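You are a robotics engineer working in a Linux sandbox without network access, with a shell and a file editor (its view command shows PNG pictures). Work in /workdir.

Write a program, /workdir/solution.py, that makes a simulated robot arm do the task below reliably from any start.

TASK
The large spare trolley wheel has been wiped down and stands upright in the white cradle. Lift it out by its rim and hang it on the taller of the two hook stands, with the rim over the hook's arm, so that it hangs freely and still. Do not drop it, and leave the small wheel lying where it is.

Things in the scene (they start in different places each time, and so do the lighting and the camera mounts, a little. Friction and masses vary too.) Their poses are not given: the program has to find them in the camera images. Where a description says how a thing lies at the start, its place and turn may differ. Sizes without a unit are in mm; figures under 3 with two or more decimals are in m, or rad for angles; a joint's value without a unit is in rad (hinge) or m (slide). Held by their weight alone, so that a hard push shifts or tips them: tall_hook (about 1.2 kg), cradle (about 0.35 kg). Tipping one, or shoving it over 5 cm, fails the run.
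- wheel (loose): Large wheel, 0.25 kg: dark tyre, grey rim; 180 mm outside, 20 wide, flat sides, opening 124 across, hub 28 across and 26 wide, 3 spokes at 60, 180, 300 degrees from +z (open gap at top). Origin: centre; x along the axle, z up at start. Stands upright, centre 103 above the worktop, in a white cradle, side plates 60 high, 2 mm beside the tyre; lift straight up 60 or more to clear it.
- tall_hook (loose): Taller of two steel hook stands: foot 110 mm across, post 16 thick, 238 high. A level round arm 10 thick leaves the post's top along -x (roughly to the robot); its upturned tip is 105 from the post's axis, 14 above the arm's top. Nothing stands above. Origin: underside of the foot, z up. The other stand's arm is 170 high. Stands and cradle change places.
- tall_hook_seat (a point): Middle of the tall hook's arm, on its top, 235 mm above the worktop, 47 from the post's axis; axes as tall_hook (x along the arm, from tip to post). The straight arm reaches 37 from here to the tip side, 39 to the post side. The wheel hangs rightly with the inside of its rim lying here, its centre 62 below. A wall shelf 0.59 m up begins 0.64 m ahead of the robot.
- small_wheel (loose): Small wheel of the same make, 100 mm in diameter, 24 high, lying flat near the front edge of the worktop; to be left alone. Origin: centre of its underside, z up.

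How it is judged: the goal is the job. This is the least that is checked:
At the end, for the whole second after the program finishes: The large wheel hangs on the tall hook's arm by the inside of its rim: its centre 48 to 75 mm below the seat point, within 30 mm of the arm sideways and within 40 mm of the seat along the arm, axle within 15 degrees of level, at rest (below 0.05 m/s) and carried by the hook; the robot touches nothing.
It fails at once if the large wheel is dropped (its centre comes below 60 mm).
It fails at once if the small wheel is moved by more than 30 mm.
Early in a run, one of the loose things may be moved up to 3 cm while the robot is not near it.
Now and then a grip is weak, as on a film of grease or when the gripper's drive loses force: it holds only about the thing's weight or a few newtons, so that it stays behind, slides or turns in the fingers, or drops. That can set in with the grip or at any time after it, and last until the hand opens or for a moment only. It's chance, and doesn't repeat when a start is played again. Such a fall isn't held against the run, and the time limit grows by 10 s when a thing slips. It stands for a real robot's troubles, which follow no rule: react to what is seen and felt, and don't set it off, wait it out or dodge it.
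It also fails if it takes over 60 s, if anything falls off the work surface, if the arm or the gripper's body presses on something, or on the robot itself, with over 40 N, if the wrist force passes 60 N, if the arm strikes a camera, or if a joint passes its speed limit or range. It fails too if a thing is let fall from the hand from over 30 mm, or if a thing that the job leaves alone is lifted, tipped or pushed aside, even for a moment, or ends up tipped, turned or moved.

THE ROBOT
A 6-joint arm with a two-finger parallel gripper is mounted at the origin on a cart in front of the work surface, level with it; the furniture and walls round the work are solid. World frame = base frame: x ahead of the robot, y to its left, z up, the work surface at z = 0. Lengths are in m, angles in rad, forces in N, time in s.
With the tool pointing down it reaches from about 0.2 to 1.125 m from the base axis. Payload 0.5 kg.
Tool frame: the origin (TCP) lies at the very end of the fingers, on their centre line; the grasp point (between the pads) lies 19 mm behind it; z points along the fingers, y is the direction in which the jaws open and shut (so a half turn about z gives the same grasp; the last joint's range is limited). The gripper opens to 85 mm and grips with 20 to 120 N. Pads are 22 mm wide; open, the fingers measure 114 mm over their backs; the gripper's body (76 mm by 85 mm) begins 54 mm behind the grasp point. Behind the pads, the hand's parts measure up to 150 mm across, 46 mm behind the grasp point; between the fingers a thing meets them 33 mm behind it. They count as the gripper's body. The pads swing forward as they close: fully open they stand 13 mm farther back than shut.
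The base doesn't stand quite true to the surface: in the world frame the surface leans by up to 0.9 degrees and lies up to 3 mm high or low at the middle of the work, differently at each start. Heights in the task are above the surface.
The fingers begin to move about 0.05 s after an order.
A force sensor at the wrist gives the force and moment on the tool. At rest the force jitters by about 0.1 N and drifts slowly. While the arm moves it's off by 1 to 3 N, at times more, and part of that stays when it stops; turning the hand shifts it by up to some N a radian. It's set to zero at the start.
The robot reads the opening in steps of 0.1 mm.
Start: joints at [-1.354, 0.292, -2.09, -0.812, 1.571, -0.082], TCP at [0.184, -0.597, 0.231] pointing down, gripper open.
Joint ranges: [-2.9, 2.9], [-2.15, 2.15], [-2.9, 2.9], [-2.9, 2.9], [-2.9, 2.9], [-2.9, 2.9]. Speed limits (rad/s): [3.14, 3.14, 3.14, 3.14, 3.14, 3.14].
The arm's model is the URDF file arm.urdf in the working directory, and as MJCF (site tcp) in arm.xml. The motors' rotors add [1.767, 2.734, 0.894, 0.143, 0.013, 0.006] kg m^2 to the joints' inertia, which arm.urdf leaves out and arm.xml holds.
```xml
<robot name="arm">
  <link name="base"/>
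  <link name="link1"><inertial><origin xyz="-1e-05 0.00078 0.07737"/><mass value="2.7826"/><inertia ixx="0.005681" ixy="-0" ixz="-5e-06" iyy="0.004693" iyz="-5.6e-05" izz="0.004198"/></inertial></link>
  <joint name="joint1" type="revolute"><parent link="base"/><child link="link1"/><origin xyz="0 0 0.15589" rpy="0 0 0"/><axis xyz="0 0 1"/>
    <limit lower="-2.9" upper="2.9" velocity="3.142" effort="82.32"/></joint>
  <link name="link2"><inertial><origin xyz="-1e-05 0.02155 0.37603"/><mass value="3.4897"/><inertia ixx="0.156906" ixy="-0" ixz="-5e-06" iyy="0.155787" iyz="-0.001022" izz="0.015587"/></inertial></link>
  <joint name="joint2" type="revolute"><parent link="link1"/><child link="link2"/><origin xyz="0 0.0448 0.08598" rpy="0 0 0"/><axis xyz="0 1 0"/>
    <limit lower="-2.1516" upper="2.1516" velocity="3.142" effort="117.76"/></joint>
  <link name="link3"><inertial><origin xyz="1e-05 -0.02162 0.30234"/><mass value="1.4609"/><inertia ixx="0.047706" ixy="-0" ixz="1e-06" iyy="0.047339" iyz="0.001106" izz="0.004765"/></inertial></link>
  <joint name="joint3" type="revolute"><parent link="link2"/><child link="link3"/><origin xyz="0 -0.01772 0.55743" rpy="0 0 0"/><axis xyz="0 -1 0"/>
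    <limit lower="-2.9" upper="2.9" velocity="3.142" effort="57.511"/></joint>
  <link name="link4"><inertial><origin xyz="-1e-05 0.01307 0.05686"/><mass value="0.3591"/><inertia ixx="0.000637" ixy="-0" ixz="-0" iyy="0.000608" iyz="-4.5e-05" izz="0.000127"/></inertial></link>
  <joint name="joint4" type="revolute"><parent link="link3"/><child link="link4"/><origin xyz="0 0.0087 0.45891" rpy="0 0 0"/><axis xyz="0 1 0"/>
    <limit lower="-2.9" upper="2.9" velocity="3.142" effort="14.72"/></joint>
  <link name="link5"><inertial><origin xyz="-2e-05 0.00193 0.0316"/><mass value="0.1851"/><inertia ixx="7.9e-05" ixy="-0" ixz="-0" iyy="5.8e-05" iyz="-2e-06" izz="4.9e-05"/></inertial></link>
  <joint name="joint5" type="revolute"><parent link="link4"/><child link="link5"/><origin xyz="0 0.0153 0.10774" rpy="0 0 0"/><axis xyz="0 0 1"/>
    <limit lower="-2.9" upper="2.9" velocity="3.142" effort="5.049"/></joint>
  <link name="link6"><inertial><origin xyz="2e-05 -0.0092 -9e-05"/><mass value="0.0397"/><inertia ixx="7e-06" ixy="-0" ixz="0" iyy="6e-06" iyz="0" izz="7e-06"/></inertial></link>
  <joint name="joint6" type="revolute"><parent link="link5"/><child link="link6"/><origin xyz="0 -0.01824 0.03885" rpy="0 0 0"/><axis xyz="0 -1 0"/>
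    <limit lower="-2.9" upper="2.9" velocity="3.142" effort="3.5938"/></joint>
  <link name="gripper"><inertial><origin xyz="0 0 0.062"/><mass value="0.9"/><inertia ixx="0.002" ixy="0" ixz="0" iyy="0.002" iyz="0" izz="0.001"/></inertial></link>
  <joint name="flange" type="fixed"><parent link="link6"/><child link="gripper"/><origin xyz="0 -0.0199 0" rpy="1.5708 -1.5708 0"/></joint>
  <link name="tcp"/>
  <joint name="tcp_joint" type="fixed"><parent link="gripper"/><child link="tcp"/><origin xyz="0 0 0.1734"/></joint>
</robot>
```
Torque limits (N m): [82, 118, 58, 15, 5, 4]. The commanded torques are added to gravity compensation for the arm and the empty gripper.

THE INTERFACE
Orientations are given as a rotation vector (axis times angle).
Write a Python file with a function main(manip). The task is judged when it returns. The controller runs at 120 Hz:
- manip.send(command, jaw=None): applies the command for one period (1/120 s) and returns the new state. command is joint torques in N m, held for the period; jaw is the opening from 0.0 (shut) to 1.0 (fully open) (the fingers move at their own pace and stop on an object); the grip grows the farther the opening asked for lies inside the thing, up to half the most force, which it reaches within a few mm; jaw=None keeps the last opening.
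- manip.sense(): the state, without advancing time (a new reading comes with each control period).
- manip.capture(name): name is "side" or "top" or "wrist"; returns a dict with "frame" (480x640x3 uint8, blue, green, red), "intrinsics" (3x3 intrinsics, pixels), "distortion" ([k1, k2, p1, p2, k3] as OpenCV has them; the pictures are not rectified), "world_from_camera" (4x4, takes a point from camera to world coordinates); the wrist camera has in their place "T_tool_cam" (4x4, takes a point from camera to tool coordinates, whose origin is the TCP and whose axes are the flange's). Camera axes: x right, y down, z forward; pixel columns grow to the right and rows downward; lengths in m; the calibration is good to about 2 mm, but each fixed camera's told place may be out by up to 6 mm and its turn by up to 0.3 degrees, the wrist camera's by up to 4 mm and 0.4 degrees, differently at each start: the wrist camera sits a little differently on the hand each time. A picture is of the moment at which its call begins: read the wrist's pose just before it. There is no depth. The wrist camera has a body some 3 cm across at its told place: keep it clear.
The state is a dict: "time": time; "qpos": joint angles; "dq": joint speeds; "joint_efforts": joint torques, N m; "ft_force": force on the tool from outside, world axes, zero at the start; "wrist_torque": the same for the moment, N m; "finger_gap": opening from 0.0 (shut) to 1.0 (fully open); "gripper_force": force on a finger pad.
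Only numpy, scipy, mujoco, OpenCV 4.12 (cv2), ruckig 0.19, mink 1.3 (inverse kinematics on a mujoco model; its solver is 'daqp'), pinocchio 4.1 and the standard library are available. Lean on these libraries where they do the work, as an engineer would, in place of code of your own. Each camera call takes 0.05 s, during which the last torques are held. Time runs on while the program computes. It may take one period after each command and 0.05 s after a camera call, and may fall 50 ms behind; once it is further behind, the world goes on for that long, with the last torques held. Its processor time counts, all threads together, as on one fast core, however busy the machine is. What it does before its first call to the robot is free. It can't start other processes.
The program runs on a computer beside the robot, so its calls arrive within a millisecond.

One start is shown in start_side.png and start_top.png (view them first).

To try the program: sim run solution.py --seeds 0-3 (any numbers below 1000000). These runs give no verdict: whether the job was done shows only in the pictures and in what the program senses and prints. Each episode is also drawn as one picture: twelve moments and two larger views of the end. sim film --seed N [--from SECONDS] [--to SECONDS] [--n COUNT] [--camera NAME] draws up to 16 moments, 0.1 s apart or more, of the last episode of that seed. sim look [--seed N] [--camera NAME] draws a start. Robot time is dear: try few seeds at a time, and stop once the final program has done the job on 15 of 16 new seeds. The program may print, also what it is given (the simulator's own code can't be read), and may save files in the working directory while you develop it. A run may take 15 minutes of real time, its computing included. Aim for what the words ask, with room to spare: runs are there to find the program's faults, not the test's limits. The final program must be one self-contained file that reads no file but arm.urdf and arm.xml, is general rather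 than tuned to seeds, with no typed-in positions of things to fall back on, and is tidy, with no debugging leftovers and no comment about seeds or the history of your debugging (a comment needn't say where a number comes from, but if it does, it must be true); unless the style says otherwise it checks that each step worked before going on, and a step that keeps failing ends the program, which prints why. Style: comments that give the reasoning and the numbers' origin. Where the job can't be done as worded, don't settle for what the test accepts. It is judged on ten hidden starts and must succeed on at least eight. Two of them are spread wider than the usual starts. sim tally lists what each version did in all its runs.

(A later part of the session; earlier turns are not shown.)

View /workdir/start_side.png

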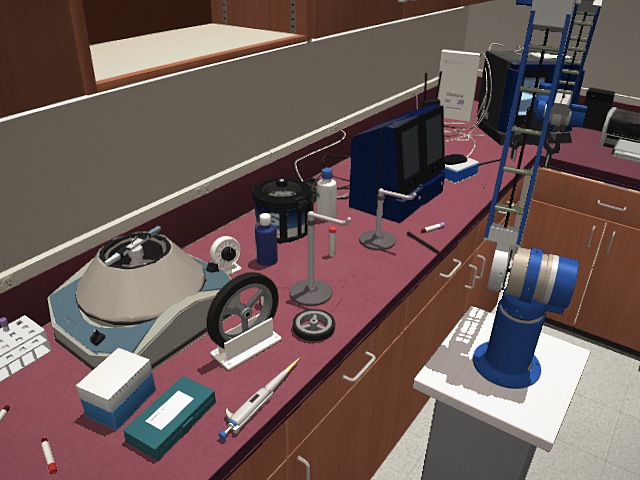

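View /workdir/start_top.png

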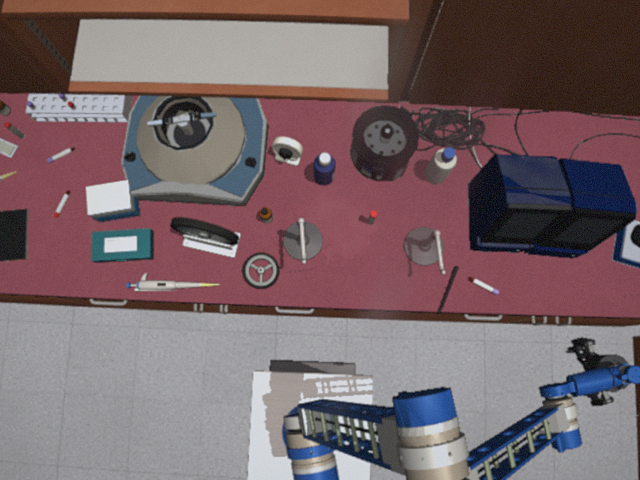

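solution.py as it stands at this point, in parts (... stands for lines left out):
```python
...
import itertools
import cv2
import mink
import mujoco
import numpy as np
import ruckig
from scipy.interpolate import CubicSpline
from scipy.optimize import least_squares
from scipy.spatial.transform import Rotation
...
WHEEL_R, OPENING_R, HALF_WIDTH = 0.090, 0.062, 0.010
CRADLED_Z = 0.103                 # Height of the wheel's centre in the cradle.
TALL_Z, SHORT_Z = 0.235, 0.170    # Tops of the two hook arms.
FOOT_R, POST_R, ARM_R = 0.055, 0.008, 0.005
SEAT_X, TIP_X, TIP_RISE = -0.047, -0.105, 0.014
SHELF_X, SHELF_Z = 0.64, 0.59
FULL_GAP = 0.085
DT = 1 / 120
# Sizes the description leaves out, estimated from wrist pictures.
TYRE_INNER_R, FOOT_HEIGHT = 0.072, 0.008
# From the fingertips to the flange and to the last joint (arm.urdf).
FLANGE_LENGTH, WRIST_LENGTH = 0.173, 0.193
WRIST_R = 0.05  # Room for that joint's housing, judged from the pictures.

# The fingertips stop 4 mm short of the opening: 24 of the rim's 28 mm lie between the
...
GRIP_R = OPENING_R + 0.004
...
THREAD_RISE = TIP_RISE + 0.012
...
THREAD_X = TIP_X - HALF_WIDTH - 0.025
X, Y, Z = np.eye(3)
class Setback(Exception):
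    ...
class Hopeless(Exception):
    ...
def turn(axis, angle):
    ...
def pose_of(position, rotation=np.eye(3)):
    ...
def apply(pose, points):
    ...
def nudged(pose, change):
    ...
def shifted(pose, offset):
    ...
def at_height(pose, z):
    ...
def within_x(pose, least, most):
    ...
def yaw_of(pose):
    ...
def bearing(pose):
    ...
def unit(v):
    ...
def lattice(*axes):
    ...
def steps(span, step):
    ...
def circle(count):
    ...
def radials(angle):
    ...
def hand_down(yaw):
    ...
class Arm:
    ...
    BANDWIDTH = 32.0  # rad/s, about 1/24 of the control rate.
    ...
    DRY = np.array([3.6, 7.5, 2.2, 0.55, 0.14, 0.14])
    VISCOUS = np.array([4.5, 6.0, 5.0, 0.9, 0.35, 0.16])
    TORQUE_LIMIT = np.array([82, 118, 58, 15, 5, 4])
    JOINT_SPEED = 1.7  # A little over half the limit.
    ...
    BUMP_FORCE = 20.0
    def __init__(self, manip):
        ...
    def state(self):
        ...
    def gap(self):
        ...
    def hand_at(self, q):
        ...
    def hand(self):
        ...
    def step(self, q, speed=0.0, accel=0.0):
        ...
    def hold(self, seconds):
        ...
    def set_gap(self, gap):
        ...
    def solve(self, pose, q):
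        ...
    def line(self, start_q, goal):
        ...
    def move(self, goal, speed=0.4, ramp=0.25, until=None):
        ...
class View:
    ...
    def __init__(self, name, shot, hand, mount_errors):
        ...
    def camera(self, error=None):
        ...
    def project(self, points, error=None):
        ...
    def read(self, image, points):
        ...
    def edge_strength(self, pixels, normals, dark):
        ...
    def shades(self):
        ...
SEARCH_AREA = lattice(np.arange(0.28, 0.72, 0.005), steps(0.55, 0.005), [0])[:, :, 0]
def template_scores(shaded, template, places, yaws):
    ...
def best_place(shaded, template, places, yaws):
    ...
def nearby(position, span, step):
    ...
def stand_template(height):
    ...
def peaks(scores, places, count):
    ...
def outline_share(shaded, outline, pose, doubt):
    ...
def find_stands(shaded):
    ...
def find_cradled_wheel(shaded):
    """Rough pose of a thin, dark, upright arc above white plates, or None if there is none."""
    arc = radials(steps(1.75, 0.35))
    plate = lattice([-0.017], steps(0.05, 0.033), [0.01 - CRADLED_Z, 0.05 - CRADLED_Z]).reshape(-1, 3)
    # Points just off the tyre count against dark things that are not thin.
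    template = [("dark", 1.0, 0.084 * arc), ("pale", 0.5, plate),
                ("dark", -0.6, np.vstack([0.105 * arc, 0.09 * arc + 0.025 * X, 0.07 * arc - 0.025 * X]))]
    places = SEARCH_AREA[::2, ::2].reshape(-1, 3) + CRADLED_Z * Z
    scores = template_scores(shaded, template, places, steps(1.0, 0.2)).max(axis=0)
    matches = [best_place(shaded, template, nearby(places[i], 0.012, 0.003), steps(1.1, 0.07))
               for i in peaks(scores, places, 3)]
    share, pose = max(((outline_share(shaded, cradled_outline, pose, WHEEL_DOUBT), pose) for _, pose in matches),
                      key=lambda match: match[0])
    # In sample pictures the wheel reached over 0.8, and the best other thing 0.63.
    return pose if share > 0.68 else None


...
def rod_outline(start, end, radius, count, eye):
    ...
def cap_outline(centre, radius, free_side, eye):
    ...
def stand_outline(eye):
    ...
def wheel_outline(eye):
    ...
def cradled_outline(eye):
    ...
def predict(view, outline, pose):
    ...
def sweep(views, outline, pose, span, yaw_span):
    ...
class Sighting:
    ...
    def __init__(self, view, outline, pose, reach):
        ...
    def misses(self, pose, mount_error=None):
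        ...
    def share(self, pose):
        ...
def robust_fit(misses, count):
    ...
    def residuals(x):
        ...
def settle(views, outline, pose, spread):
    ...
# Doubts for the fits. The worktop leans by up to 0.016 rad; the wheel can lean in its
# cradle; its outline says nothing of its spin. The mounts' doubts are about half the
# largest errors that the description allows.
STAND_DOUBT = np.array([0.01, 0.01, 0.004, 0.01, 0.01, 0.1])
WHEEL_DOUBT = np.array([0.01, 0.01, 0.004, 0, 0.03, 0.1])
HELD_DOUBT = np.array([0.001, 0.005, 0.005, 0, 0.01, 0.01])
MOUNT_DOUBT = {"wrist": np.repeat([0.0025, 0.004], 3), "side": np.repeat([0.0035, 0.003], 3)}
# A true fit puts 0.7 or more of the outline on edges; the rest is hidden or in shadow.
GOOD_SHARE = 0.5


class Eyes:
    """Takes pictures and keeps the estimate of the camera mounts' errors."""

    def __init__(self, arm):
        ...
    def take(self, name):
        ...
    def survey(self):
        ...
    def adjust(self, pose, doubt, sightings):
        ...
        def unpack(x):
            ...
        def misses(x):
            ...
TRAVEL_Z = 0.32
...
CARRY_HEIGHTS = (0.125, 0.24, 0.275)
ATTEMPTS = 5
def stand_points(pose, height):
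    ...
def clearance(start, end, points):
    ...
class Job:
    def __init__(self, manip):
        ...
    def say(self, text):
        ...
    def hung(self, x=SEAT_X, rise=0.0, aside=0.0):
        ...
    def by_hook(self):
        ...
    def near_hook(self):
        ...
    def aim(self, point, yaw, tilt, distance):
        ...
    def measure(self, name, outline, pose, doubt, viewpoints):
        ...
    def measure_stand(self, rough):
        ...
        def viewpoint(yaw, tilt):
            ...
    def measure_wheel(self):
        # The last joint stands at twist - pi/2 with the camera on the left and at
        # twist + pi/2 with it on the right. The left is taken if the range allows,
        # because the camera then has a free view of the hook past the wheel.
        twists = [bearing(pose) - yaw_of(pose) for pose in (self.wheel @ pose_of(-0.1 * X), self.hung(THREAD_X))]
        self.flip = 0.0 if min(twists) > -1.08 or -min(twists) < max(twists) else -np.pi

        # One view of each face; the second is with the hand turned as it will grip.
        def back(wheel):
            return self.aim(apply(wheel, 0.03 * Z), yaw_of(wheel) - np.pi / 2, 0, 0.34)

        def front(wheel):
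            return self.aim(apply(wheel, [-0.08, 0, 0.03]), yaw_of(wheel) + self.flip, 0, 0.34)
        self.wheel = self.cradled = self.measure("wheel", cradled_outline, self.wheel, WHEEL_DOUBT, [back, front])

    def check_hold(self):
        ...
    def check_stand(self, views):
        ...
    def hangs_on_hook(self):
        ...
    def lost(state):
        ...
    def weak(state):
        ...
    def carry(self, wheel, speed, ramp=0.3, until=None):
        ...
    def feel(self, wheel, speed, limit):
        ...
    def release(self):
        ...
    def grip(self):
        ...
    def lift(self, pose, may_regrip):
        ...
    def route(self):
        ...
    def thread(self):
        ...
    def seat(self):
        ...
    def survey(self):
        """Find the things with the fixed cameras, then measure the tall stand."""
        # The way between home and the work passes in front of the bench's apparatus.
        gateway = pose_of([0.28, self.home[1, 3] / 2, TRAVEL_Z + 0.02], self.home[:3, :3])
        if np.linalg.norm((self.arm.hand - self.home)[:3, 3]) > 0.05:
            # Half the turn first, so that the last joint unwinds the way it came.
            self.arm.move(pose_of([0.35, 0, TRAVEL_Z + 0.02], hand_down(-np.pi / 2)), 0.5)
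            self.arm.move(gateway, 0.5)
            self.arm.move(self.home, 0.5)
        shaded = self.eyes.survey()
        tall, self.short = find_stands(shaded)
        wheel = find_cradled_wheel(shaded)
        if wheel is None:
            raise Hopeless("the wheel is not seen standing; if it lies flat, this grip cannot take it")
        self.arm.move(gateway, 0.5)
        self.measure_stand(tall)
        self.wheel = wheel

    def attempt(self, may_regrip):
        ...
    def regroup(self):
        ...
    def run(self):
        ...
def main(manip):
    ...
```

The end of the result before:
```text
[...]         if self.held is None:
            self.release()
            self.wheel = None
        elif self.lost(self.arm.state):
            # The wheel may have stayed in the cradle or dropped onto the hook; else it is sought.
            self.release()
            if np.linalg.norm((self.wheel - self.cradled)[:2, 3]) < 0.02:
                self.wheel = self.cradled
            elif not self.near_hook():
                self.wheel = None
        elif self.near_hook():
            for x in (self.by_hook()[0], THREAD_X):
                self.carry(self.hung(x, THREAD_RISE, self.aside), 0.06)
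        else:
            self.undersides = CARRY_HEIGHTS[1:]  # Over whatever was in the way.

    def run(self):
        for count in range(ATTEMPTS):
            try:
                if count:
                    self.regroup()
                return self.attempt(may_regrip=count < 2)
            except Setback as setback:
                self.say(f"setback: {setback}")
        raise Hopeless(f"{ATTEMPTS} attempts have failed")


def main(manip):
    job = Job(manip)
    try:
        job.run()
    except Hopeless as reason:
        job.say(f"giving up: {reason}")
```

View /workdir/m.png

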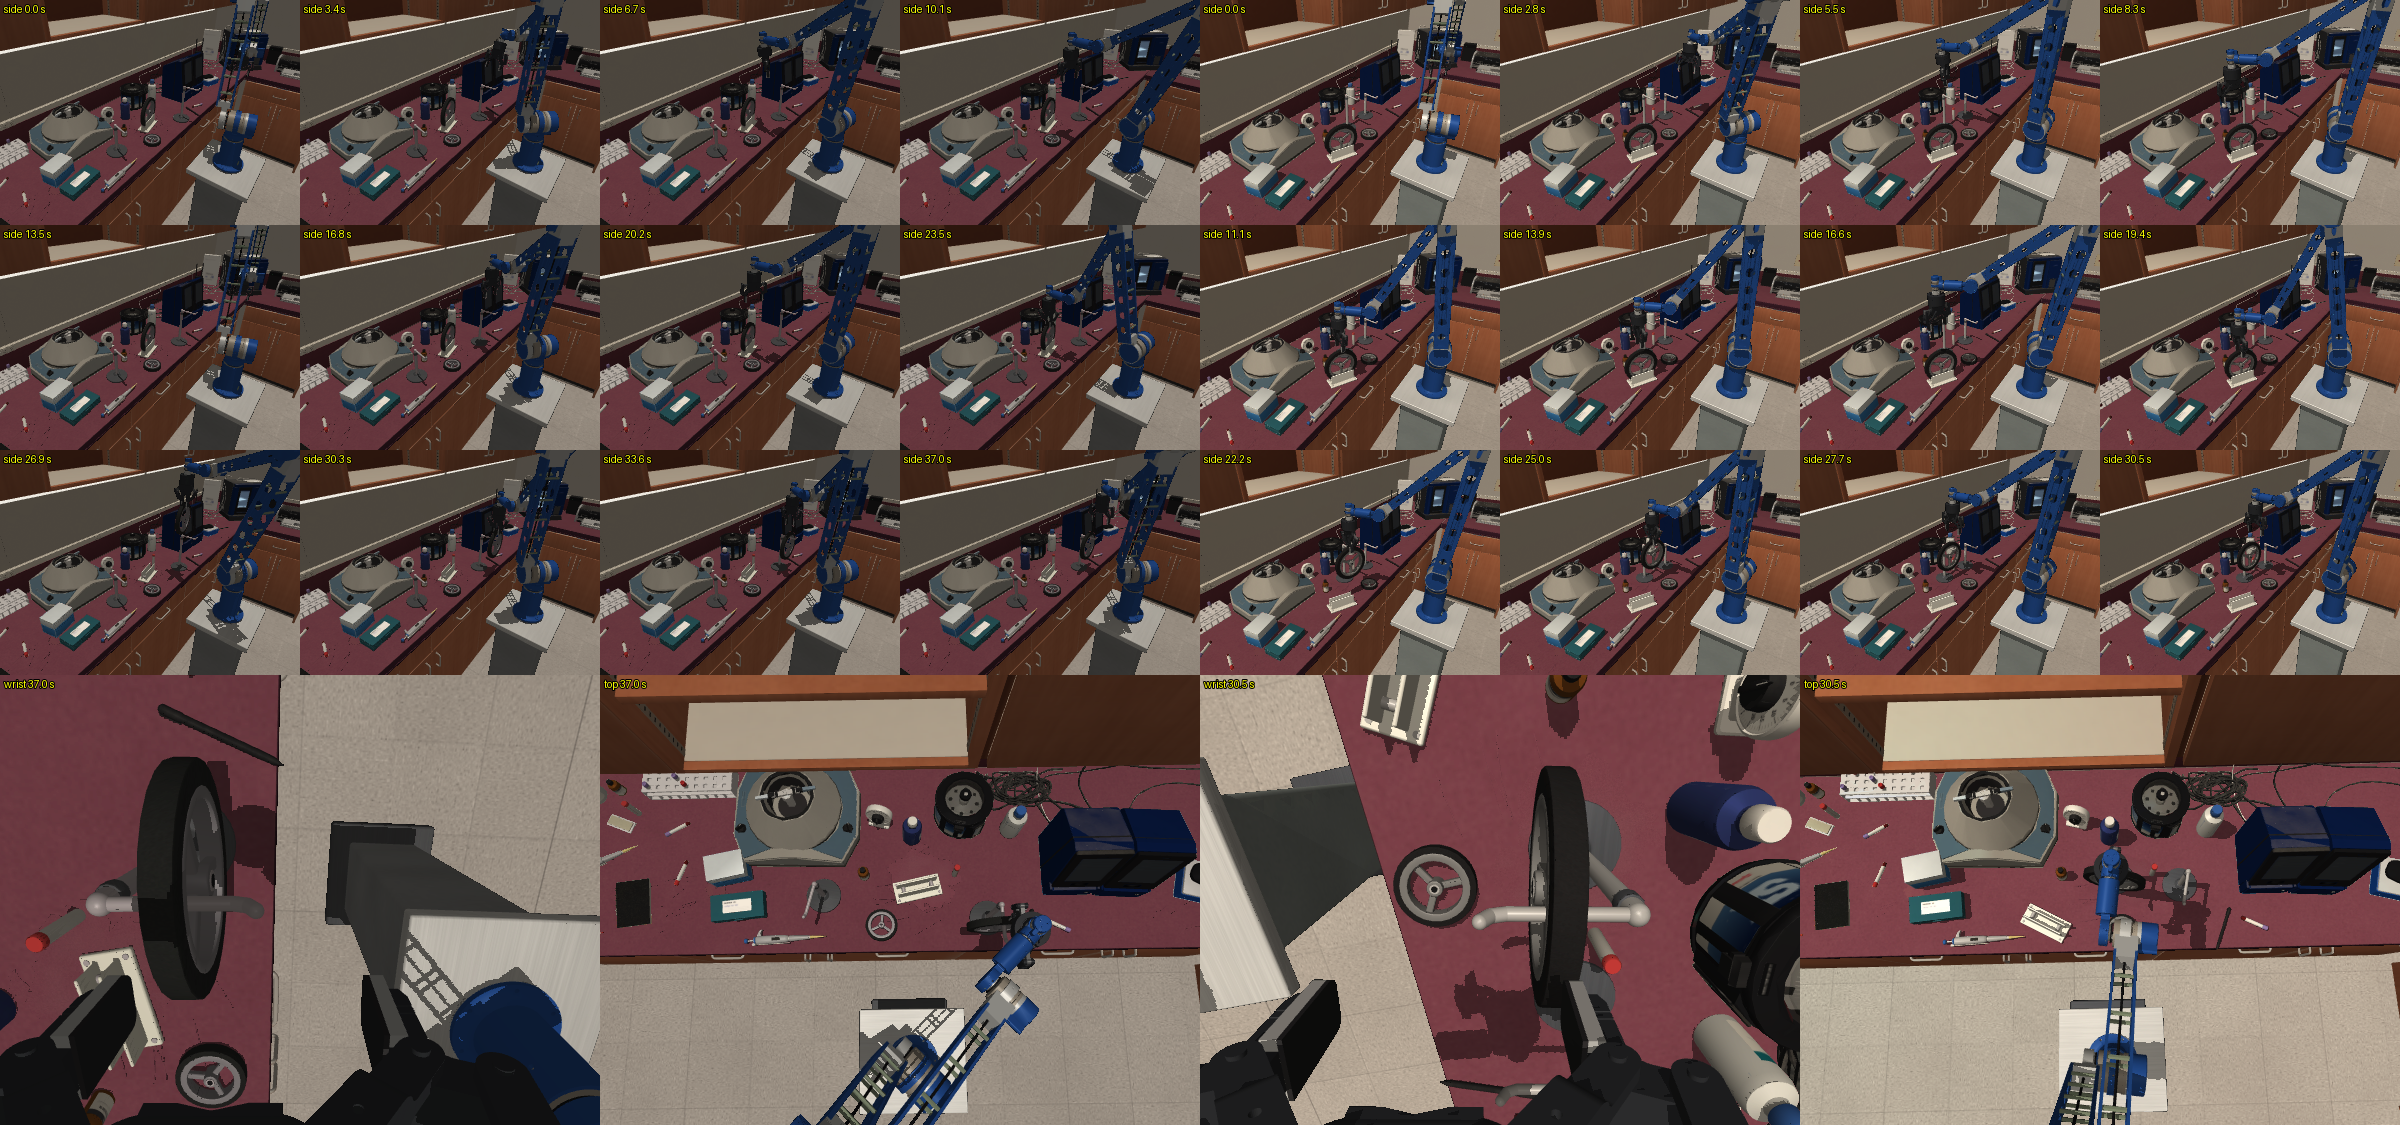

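```bash
cd /workdir; python - <<'E'
s=open('solution.py').read()
def rep(a,b):
    global s
    assert s.count(a)==1,a
    s=s.replace(a,b)
rep('''    share, pose = max(((outline_share(shaded, cradled_outline, pose, WHEEL_DOUBT), pose) for _, pose in matches),
                      key=lambda match: match[0])
    # In sample pictures the wheel reached over 0.8, and the best other thing 0.63.
    return pose if share > 0.68 else None
''','''    return max(((outline_share(shaded, cradled_outline, pose, WHEEL_DOUBT), pose) for _, pose in matches),
               key=lambda match: match[0])
''')
rep('''"""Rough pose of a thin, dark, upright arc above white plates, or None if there is none."""''','''"""Outline share and rough pose of the likeliest thin, dark arc above white plates."""''')
rep('''        wheel = find_cradled_wheel(shaded)
        if wheel is None:
''','''        share, wheel = find_cradled_wheel(shaded)
        # Once handled, the wheel may have fallen. In sample pictures a standing wheel
        # had a share of 0.8 or more, and other things at most 0.63.
        if self.cradled is not None and share < 0.68:
''')
rep("# A true fit puts 0.7 or more of the outline on edges; the rest is hidden or in shadow.","# A true fit mostly puts 0.7 to 0.95 of the outline on edges; the rest is hidden or dim.")
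rep("# Sizes the description leaves out, estimated from wrist pictures.","# Sizes the description leaves out: estimates, checked by overlaying wrist pictures.")
rep('''        twists = [bearing(pose)''','''        # 1.08 keeps it within 2.85, given the arm's sideways offset at the nearest poses.
        twists = [bearing(pose)''')
open('solution.py','w').write(s)
E
rm -f fault_a.py fault_b.py probe.py probe2.py; sim run solution.py --seeds 100-107 | grep -v printed
```

```text
seed 100: ran (29.82 s, 1.33 s of it while the program computed)
  peaks (forces smoothed over 0.04 s; joint_speed as a share of its limit): {'wrist_N': 5.92, 'joint_speed': 0.56}
      7.2 s  the pictures of the tall stand disagree, as when it is moved; measuring again
     10.3 s  tall stand at [ 0.5126  0.3377 -0.0024], yaw -0.229
     13.7 s  wheel at [ 0.4236 -0.186   0.0997], yaw -0.405
     17.2 s  the wheel has shifted 4 mm in the fingers; allowing for it
     25.6 s  the rim is on the hook, -0.6 mm from where it was expected
     28.5 s  the wheel hangs still, [-1.  -0.3 -0.6] mm from the ideal place
seed 101: ran (24.38 s, 1.56 s of it while the program computed)
  peaks (forces smoothed over 0.04 s; joint_speed as a share of its limit): {'wrist_N': 6.65, 'joint_speed': 0.56}
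      7.0 s  tall stand at [ 0.4502  0.1755 -0.004 ], yaw 0.049
      9.7 s  wheel at [ 0.5054 -0.0186  0.0991], yaw 0.092
     20.1 s  the rim is on the hook, -0.1 mm from where it was expected
     23.1 s  the wheel hangs still, [ 1.1 -0.5 -1.2] mm from the ideal place
seed 102: ran (23.87 s, 1.08 s of it while the program computed)
  peaks (forces smoothed over 0.04 s; joint_speed as a share of its limit): {'wrist_N': 4.91, 'joint_speed': 0.56}
      6.1 s  tall stand at [ 0.5771 -0.3042 -0.0059], yaw -0.097
      9.4 s  wheel at [ 0.5123 -0.0032  0.0974], yaw -0.048
     19.6 s  the rim is on the hook, 1.0 mm from where it was expected
     22.6 s  the wheel hangs still, [-0.8  0.1 -0.5] mm from the ideal place
seed 103: ran (26.93 s, 1.3 s of it while the program computed)
  peaks (forces smoothed over 0.04 s; joint_speed as a share of its limit): {'wrist_N': 5.19, 'joint_speed': 0.56}
      7.1 s  tall stand at [ 0.4783  0.2969 -0.0036], yaw 0.180
     10.6 s  wheel at [ 0.4751 -0.237   0.0972], yaw 0.383
     15.0 s  the wheel has shifted 5 mm in the fingers; allowing for it
     22.7 s  the rim is on the hook, -0.1 mm from where it was expected
     25.6 s  the wheel hangs still, [-0.1  0.1  0.1] mm from the ideal place
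seed 104: ran (27.87 s, 1.56 s of it while the program computed)
  peaks (forces smoothed over 0.04 s; joint_speed as a share of its limit): {'wrist_N': 4.54, 'joint_speed': 0.56}
      6.8 s  the pictures of the tall stand disagree, as when it is moved; measuring again
     10.0 s  tall stand at [ 0.56   -0.0192 -0.0027], yaw -0.186
     13.1 s  wheel at [ 0.5798 -0.2899  0.0961], yaw -0.139
     23.6 s  the rim is on the hook, -0.5 mm from where it was expected
     26.6 s  the wheel hangs still, [-0.2  0.5 -1.3] mm from the ideal place
seed 105: ran (25.17 s, 1.23 s of it while the program computed)
  peaks (forces smoothed over 0.04 s; joint_speed as a share of its limit): {'wrist_N': 5.55, 'joint_speed': 0.56}
      5.9 s  tall stand at [ 0.4973 -0.225   0.0017], yaw 0.008
      9.4 s  wheel at [0.4584 0.3283 0.1019], yaw 0.162
     21.0 s  the rim is on the hook, 0.0 mm from where it was expected
     23.9 s  the wheel hangs still, [-0.   0.2 -1.6] mm from the ideal place
seed 106: ran (26.63 s, 1.19 s of it while the program computed)
  peaks (forces smoothed over 0.04 s; joint_speed as a share of its limit): {'wrist_N': 4.65, 'joint_speed': 0.56}
      7.2 s  tall stand at [0.5377 0.3574 0.004 ], yaw -0.016
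     10.8 s  wheel at [ 0.4189 -0.238   0.0991], yaw -0.302
     22.4 s  the rim is on the hook, -2.1 mm from where it was expected
     25.3 s  the wheel hangs still, [ 0.6  0.5 -2.4] mm from the ideal place
seed 107: ran (26.88 s, 1.39 s of it while the program computed)
  peaks (forces smoothed over 0.04 s; joint_speed as a share of its limit): {'wrist_N': 6.5, 'joint_speed': 0.56}
      6.9 s  the pictures of the tall stand disagree, as when it is moved; measuring again
     10.0 s  tall stand at [ 0.4829  0.1923 -0.0029], yaw 0.119
     12.6 s  wheel at [0.4768 0.0125 0.0989], yaw -0.398
     22.6 s  the rim is on the hook, -0.9 mm from where it was expected
     25.6 s  the wheel hangs still, [-0.  -0.2 -1.4] mm from the ideal place
seed 100 drawn, picture: /workdir/pics/film_51_100.png
seed 101 drawn, picture: /workdir/pics/film_51_101.png
seed 102 drawn, picture: /workdir/pics/film_51_102.png
seed 103 drawn, picture: /workdir/pics/film_51_103.png
seed 104 drawn, picture: /workdir/pics/film_51_104.png
seed 105 drawn, picture: /workdir/pics/film_51_105.png
seed 106 drawn, picture: /workdir/pics/film_51_106.png
seed 107 drawn, picture: /workdir/pics/film_51_107.png
8 run
```

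```bash
cd /workdir; sim run solution.py --seeds 108-115 | grep -v "printed\|drawn"; python -c "
import cv2,numpy as np,glob
ims=[]
for s in range(100,116):
    im=cv2.imread(sorted(glob.glob(f'pics/film_*_{s}.png'))[-1]);a=np.hstack([im[675:,100:550],cv2.resize(im[:225,:300],(300,225)).repeat(1,0).tolist() and np.vstack([im[:225,:300],im[450:675,900:]])]).astype('u1');a=np.ascontiguousarray(a);cv2.putText(a,str(s),(5,440),0,1,(0,255,255),2);ims.append(a)
cv2.imwrite('m.png',np.vstack([np.hstack(ims[i:i+4]) for i in range(0,16,4)]))"; sim tally | tail -15
```

View /workdir/m.png

```text
seed 108: ran (24.06 s, 0.83 s of it while the program computed)
  peaks (forces smoothed over 0.04 s; joint_speed as a share of its limit): {'wrist_N': 5.72, 'joint_speed': 0.56}
      6.4 s  tall stand at [0.432 0.245 0.003], yaw -0.064
      9.3 s  wheel at [ 0.4975 -0.0312  0.1024], yaw -0.317
     19.9 s  the rim is on the hook, -0.4 mm from where it was expected
     22.8 s  the wheel hangs still, [ 0.7  0.7 -1. ] mm from the ideal place
seed 109: ran (29.56 s, 1.31 s of it while the program computed)
  peaks (forces smoothed over 0.04 s; joint_speed as a share of its limit): {'wrist_N': 6.02, 'joint_speed': 0.56}
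      7.0 s  the pictures of the tall stand disagree, as when it is moved; measuring again
     10.2 s  tall stand at [ 0.5083  0.2792 -0.0015], yaw -0.085
     13.8 s  wheel at [ 0.4709 -0.1851  0.1054], yaw 0.278
     25.3 s  the rim is on the hook, -0.6 mm from where it was expected
     28.3 s  the wheel hangs still, [ 0.3 -0.4 -1.5] mm from the ideal place
seed 110: ran (26.88 s, 1.18 s of it while the program computed)
  peaks (forces smoothed over 0.04 s; joint_speed as a share of its limit): {'wrist_N': 5.25, 'joint_speed': 0.56}
      7.2 s  tall stand at [0.532  0.3515 0.0014], yaw 0.006
     10.9 s  wheel at [ 0.4674 -0.2748  0.1004], yaw -0.308
     22.7 s  the rim is on the hook, 0.4 mm from where it was expected
     25.6 s  the wheel hangs still, [0.8 0.3 0.3] mm from the ideal place
seed 111: ran (26.51 s, 1.23 s of it while the program computed)
  peaks (forces smoothed over 0.04 s; joint_speed as a share of its limit): {'wrist_N': 3.79, 'joint_speed': 0.56}
      6.7 s  tall stand at [0.3988 0.2117 0.0012], yaw 0.084
     10.2 s  wheel at [ 0.5402 -0.292   0.1049], yaw 0.020
     22.3 s  the rim is on the hook, -0.6 mm from where it was expected
     25.2 s  the wheel hangs still, [-0.1 -0.2 -1.6] mm from the ideal place
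seed 112: ran (28.22 s, 1.6 s of it while the program computed)
  peaks (forces smoothed over 0.04 s; joint_speed as a share of its limit): {'wrist_N': 4.87, 'joint_speed': 0.56}
      6.8 s  the pictures of the tall stand disagree, as when it is moved; measuring again
      9.9 s  tall stand at [ 5.253e-01  6.000e-04 -4.000e-04], yaw -0.240
     13.3 s  wheel at [ 0.4962 -0.2564  0.1012], yaw 0.317
     17.0 s  the wheel has shifted 5 mm in the fingers; allowing for it
     20.2 s  the wheel has shifted 4 mm in the fingers; allowing for it
     24.0 s  the rim is on the hook, -1.3 mm from where it was expected
     26.9 s  the wheel hangs still, [ 0.8 -0.2 -2.1] mm from the ideal place
seed 113: ran (26.8 s, 1.39 s of it while the program computed)
  peaks (forces smoothed over 0.04 s; joint_speed as a share of its limit): {'wrist_N': 6.86, 'joint_speed': 0.56}
      6.4 s  the pictures of the tall stand disagree, as when it is moved; measuring again
      9.6 s  tall stand at [ 0.6038 -0.2438 -0.0011], yaw 0.057
     12.7 s  wheel at [0.5013 0.0121 0.1015], yaw 0.130
     22.5 s  the rim is on the hook, 0.6 mm from where it was expected
     25.5 s  the wheel hangs still, [-0.7  0.7 -1.5] mm from the ideal place
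seed 114: ran (28.63 s, 1.63 s of it while the program computed)
  peaks (forces smoothed over 0.04 s; joint_speed as a share of its limit): {'wrist_N': 5.88, 'joint_speed': 0.56}
      6.4 s  the pictures of the tall stand disagree, as when it is moved; measuring again
      9.7 s  tall stand at [ 0.5016 -0.2773  0.0017], yaw 0.104
     12.9 s  wheel at [0.4687 0.1581 0.0975], yaw -0.392
     22.9 s  the wheel has shifted 4 mm in the fingers; allowing for it
     24.4 s  the rim is on the hook, -3.9 mm from where it was expected
     27.3 s  the wheel hangs still, [ 0.4 -1.  -1.7] mm from the ideal place
seed 115: ran (25.38 s, 1.19 s of it while the program computed)
  peaks (forces smoothed over 0.04 s; joint_speed as a share of its limit): {'wrist_N': 6.31, 'joint_speed': 0.56}
      6.2 s  the pictures of the tall stand disagree, as when it is moved; measuring again
      9.3 s  tall stand at [ 0.5437 -0.2638 -0.0019], yaw 0.160
     12.1 s  wheel at [ 0.4112 -0.1186  0.0976], yaw -0.369
     21.1 s  the rim is on the hook, 0.7 mm from where it was expected
     24.1 s  the wheel hangs still, [-0.8  0.  -2. ] mm from the ideal place
8 run
versions 1-1: 8 runs
version 2, probe2.py: 2 runs, on seeds 0-1; peak wrist force 1 N, highest fall 0 mm, largest shift of a thing to be left alone 0 mm
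version 3, probe2.py: 2 runs, on seeds 0-1; peak wrist force 1 N, highest fall 0 mm, largest shift of a thing to be left alone 0 mm
version 4, probe2.py: 2 runs, on seeds 0-1; peak wrist force 1 N, highest fall 0 mm, largest shift of a thing to be left alone 0 mm
version 5, trial.py: 2 runs, on seeds 0-1; peak wrist force 6 N, highest fall 0 mm, largest shift of a thing to be left alone 0 mm
version 6, trial.py: 16 runs, on seeds 1-16; peak wrist force 7 N, highest fall 0 mm, largest shift of a thing to be left alone 0 mm
version 7, trial.py: 3 runs, on seeds 9,13-14; peak wrist force 21 N, highest fall 0 mm, largest shift of a thing to be left alone 0 mm
version 8, trial.py: 4 runs, on seeds 14,19,24,29; peak wrist force 9 N, highest fall 0 mm, largest shift of a thing to be left alone 1 mm
version 9, trial.py: 1 runs, on seeds 14; peak wrist force 5 N, highest fall 0 mm, largest shift of a thing to be left alone 0 mm
version 10, trial.py: 1 runs, on seeds 14; peak wrist force 5 N, highest fall 0 mm, largest shift of a thing to be left alone 0 mm
version 11, fault_a.py: 1 runs, on seeds 3; peak wrist force 7 N, highest fall 0 mm, largest shift of a thing to be left alone 0 mm
version 12, fault_b.py: 1 runs, on seeds 2; peak wrist force 6 N, highest fall 16 mm, largest shift of a thing to be left alone 0 mm
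version 13, solution.py as it stands: 16 runs, on seeds 100-115; peak wrist force 7 N, highest fall 0 mm, largest shift of a thing to be left alone 0 mm
```

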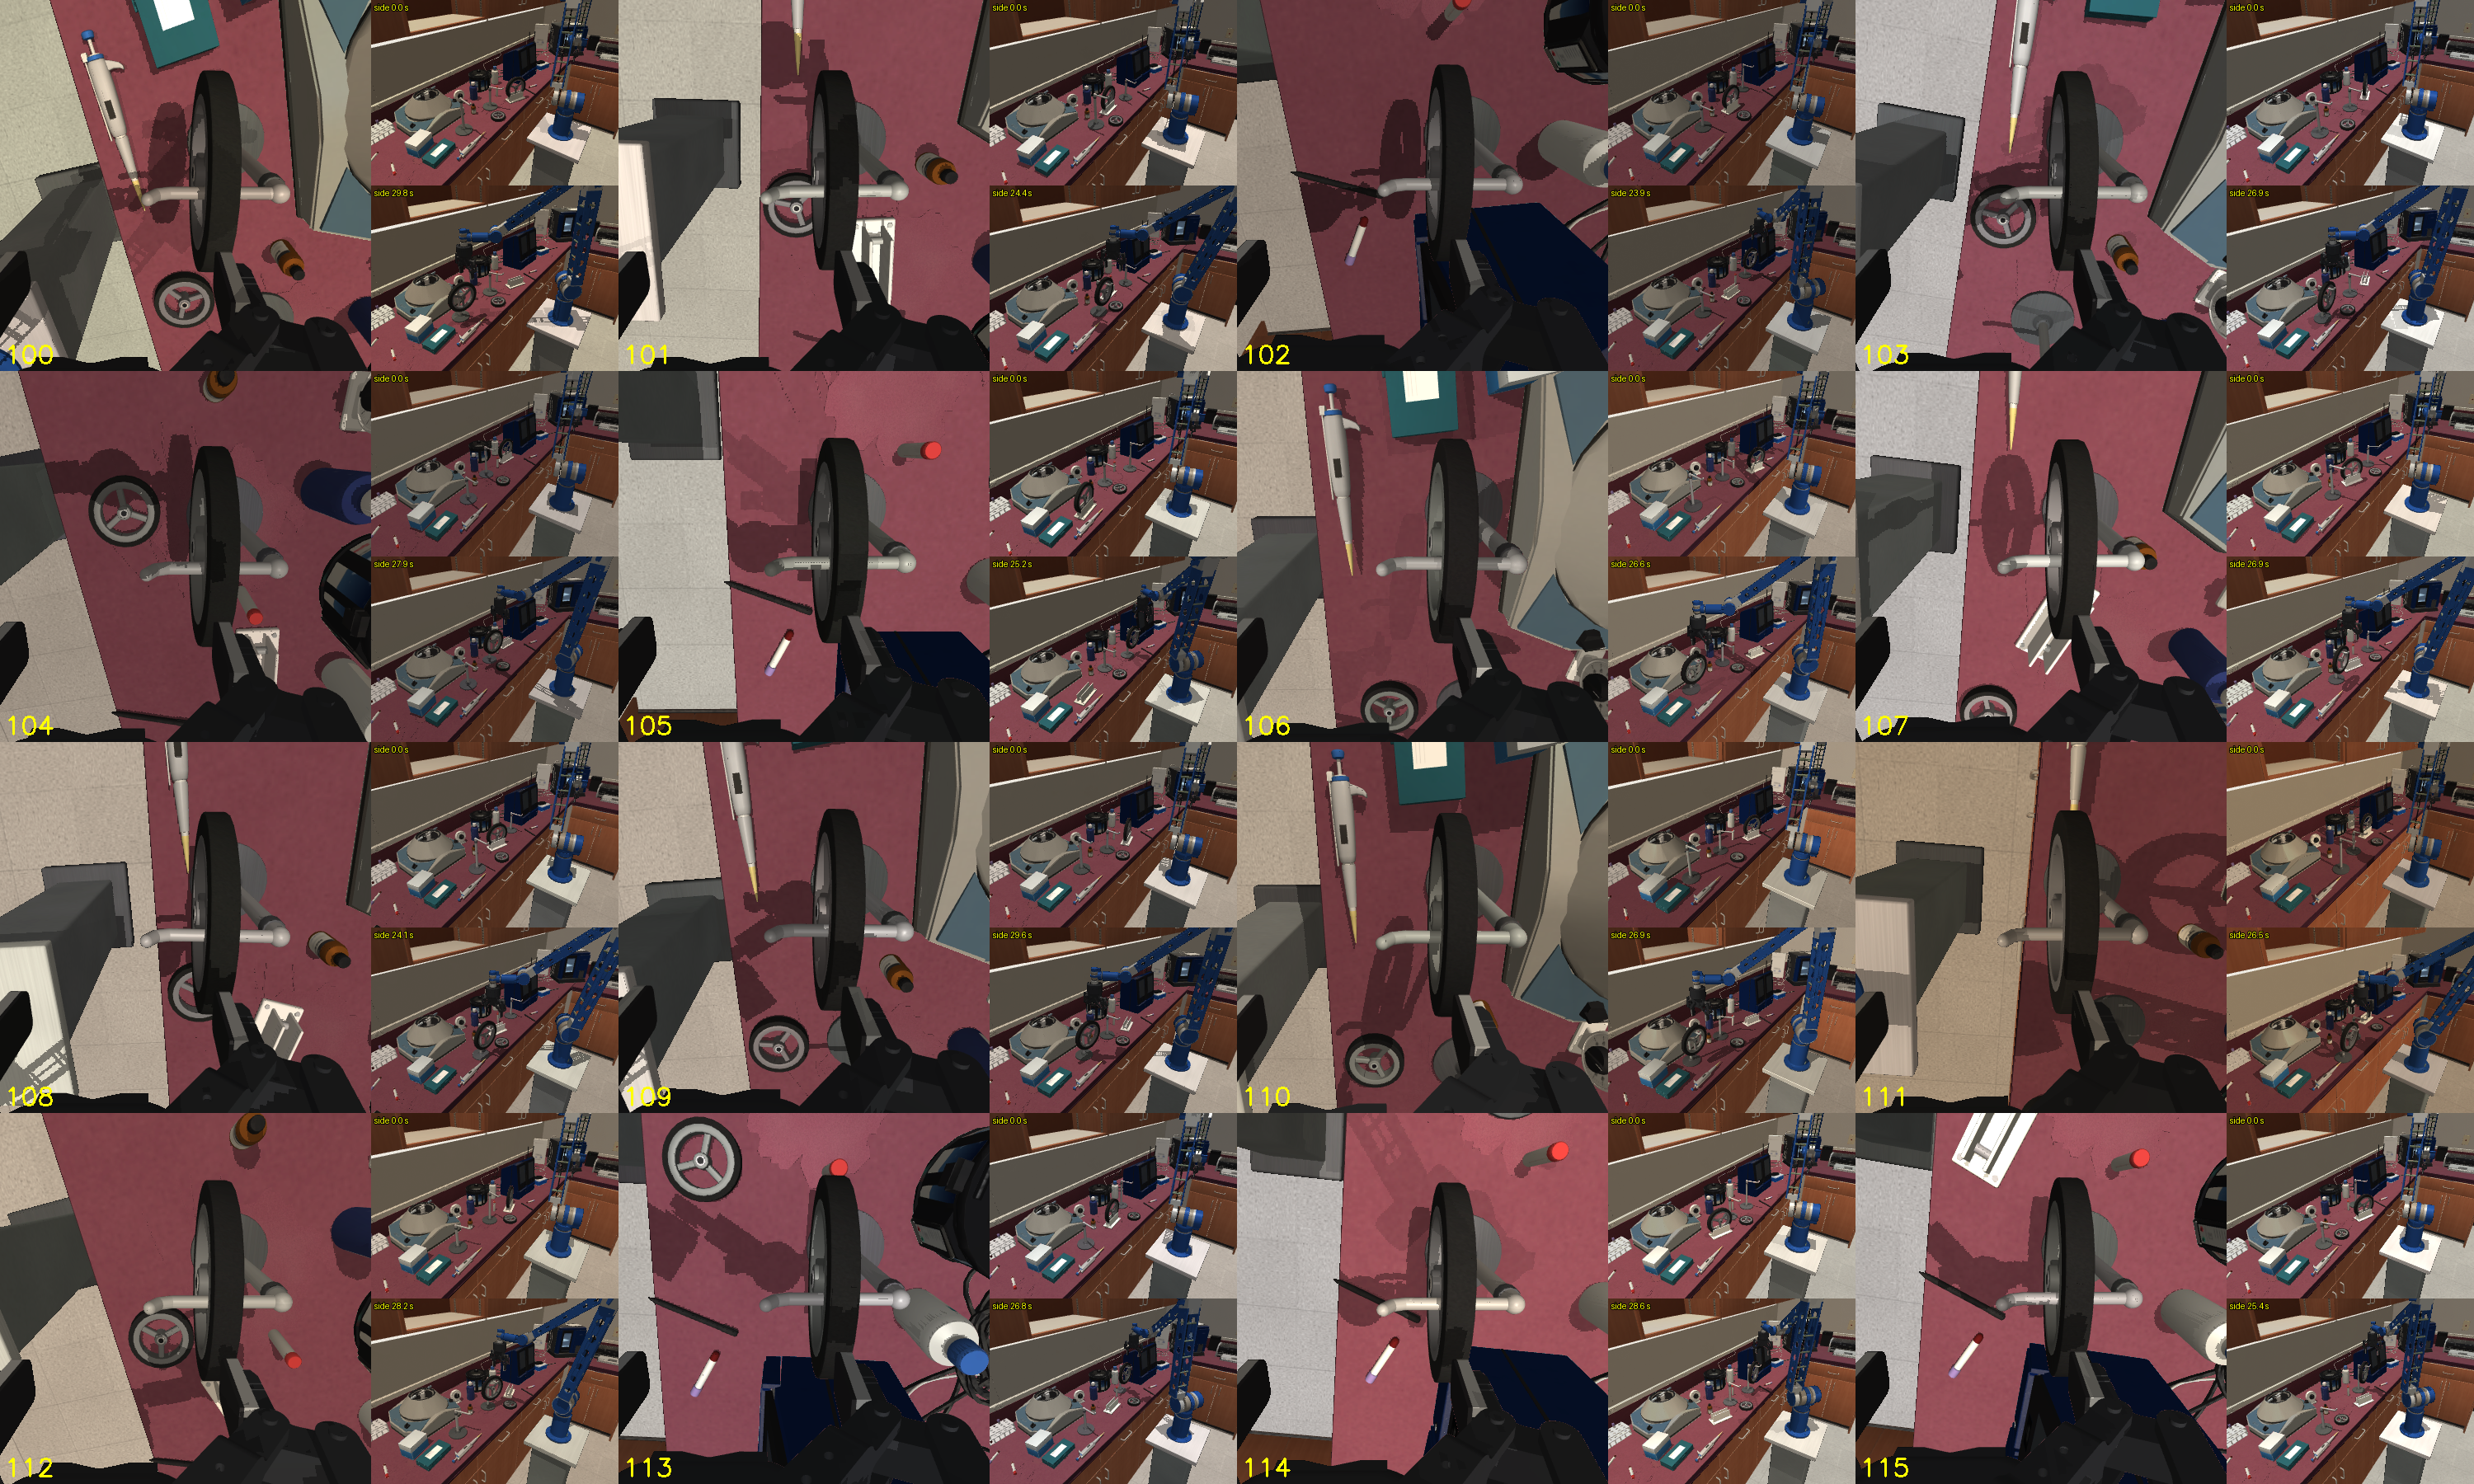

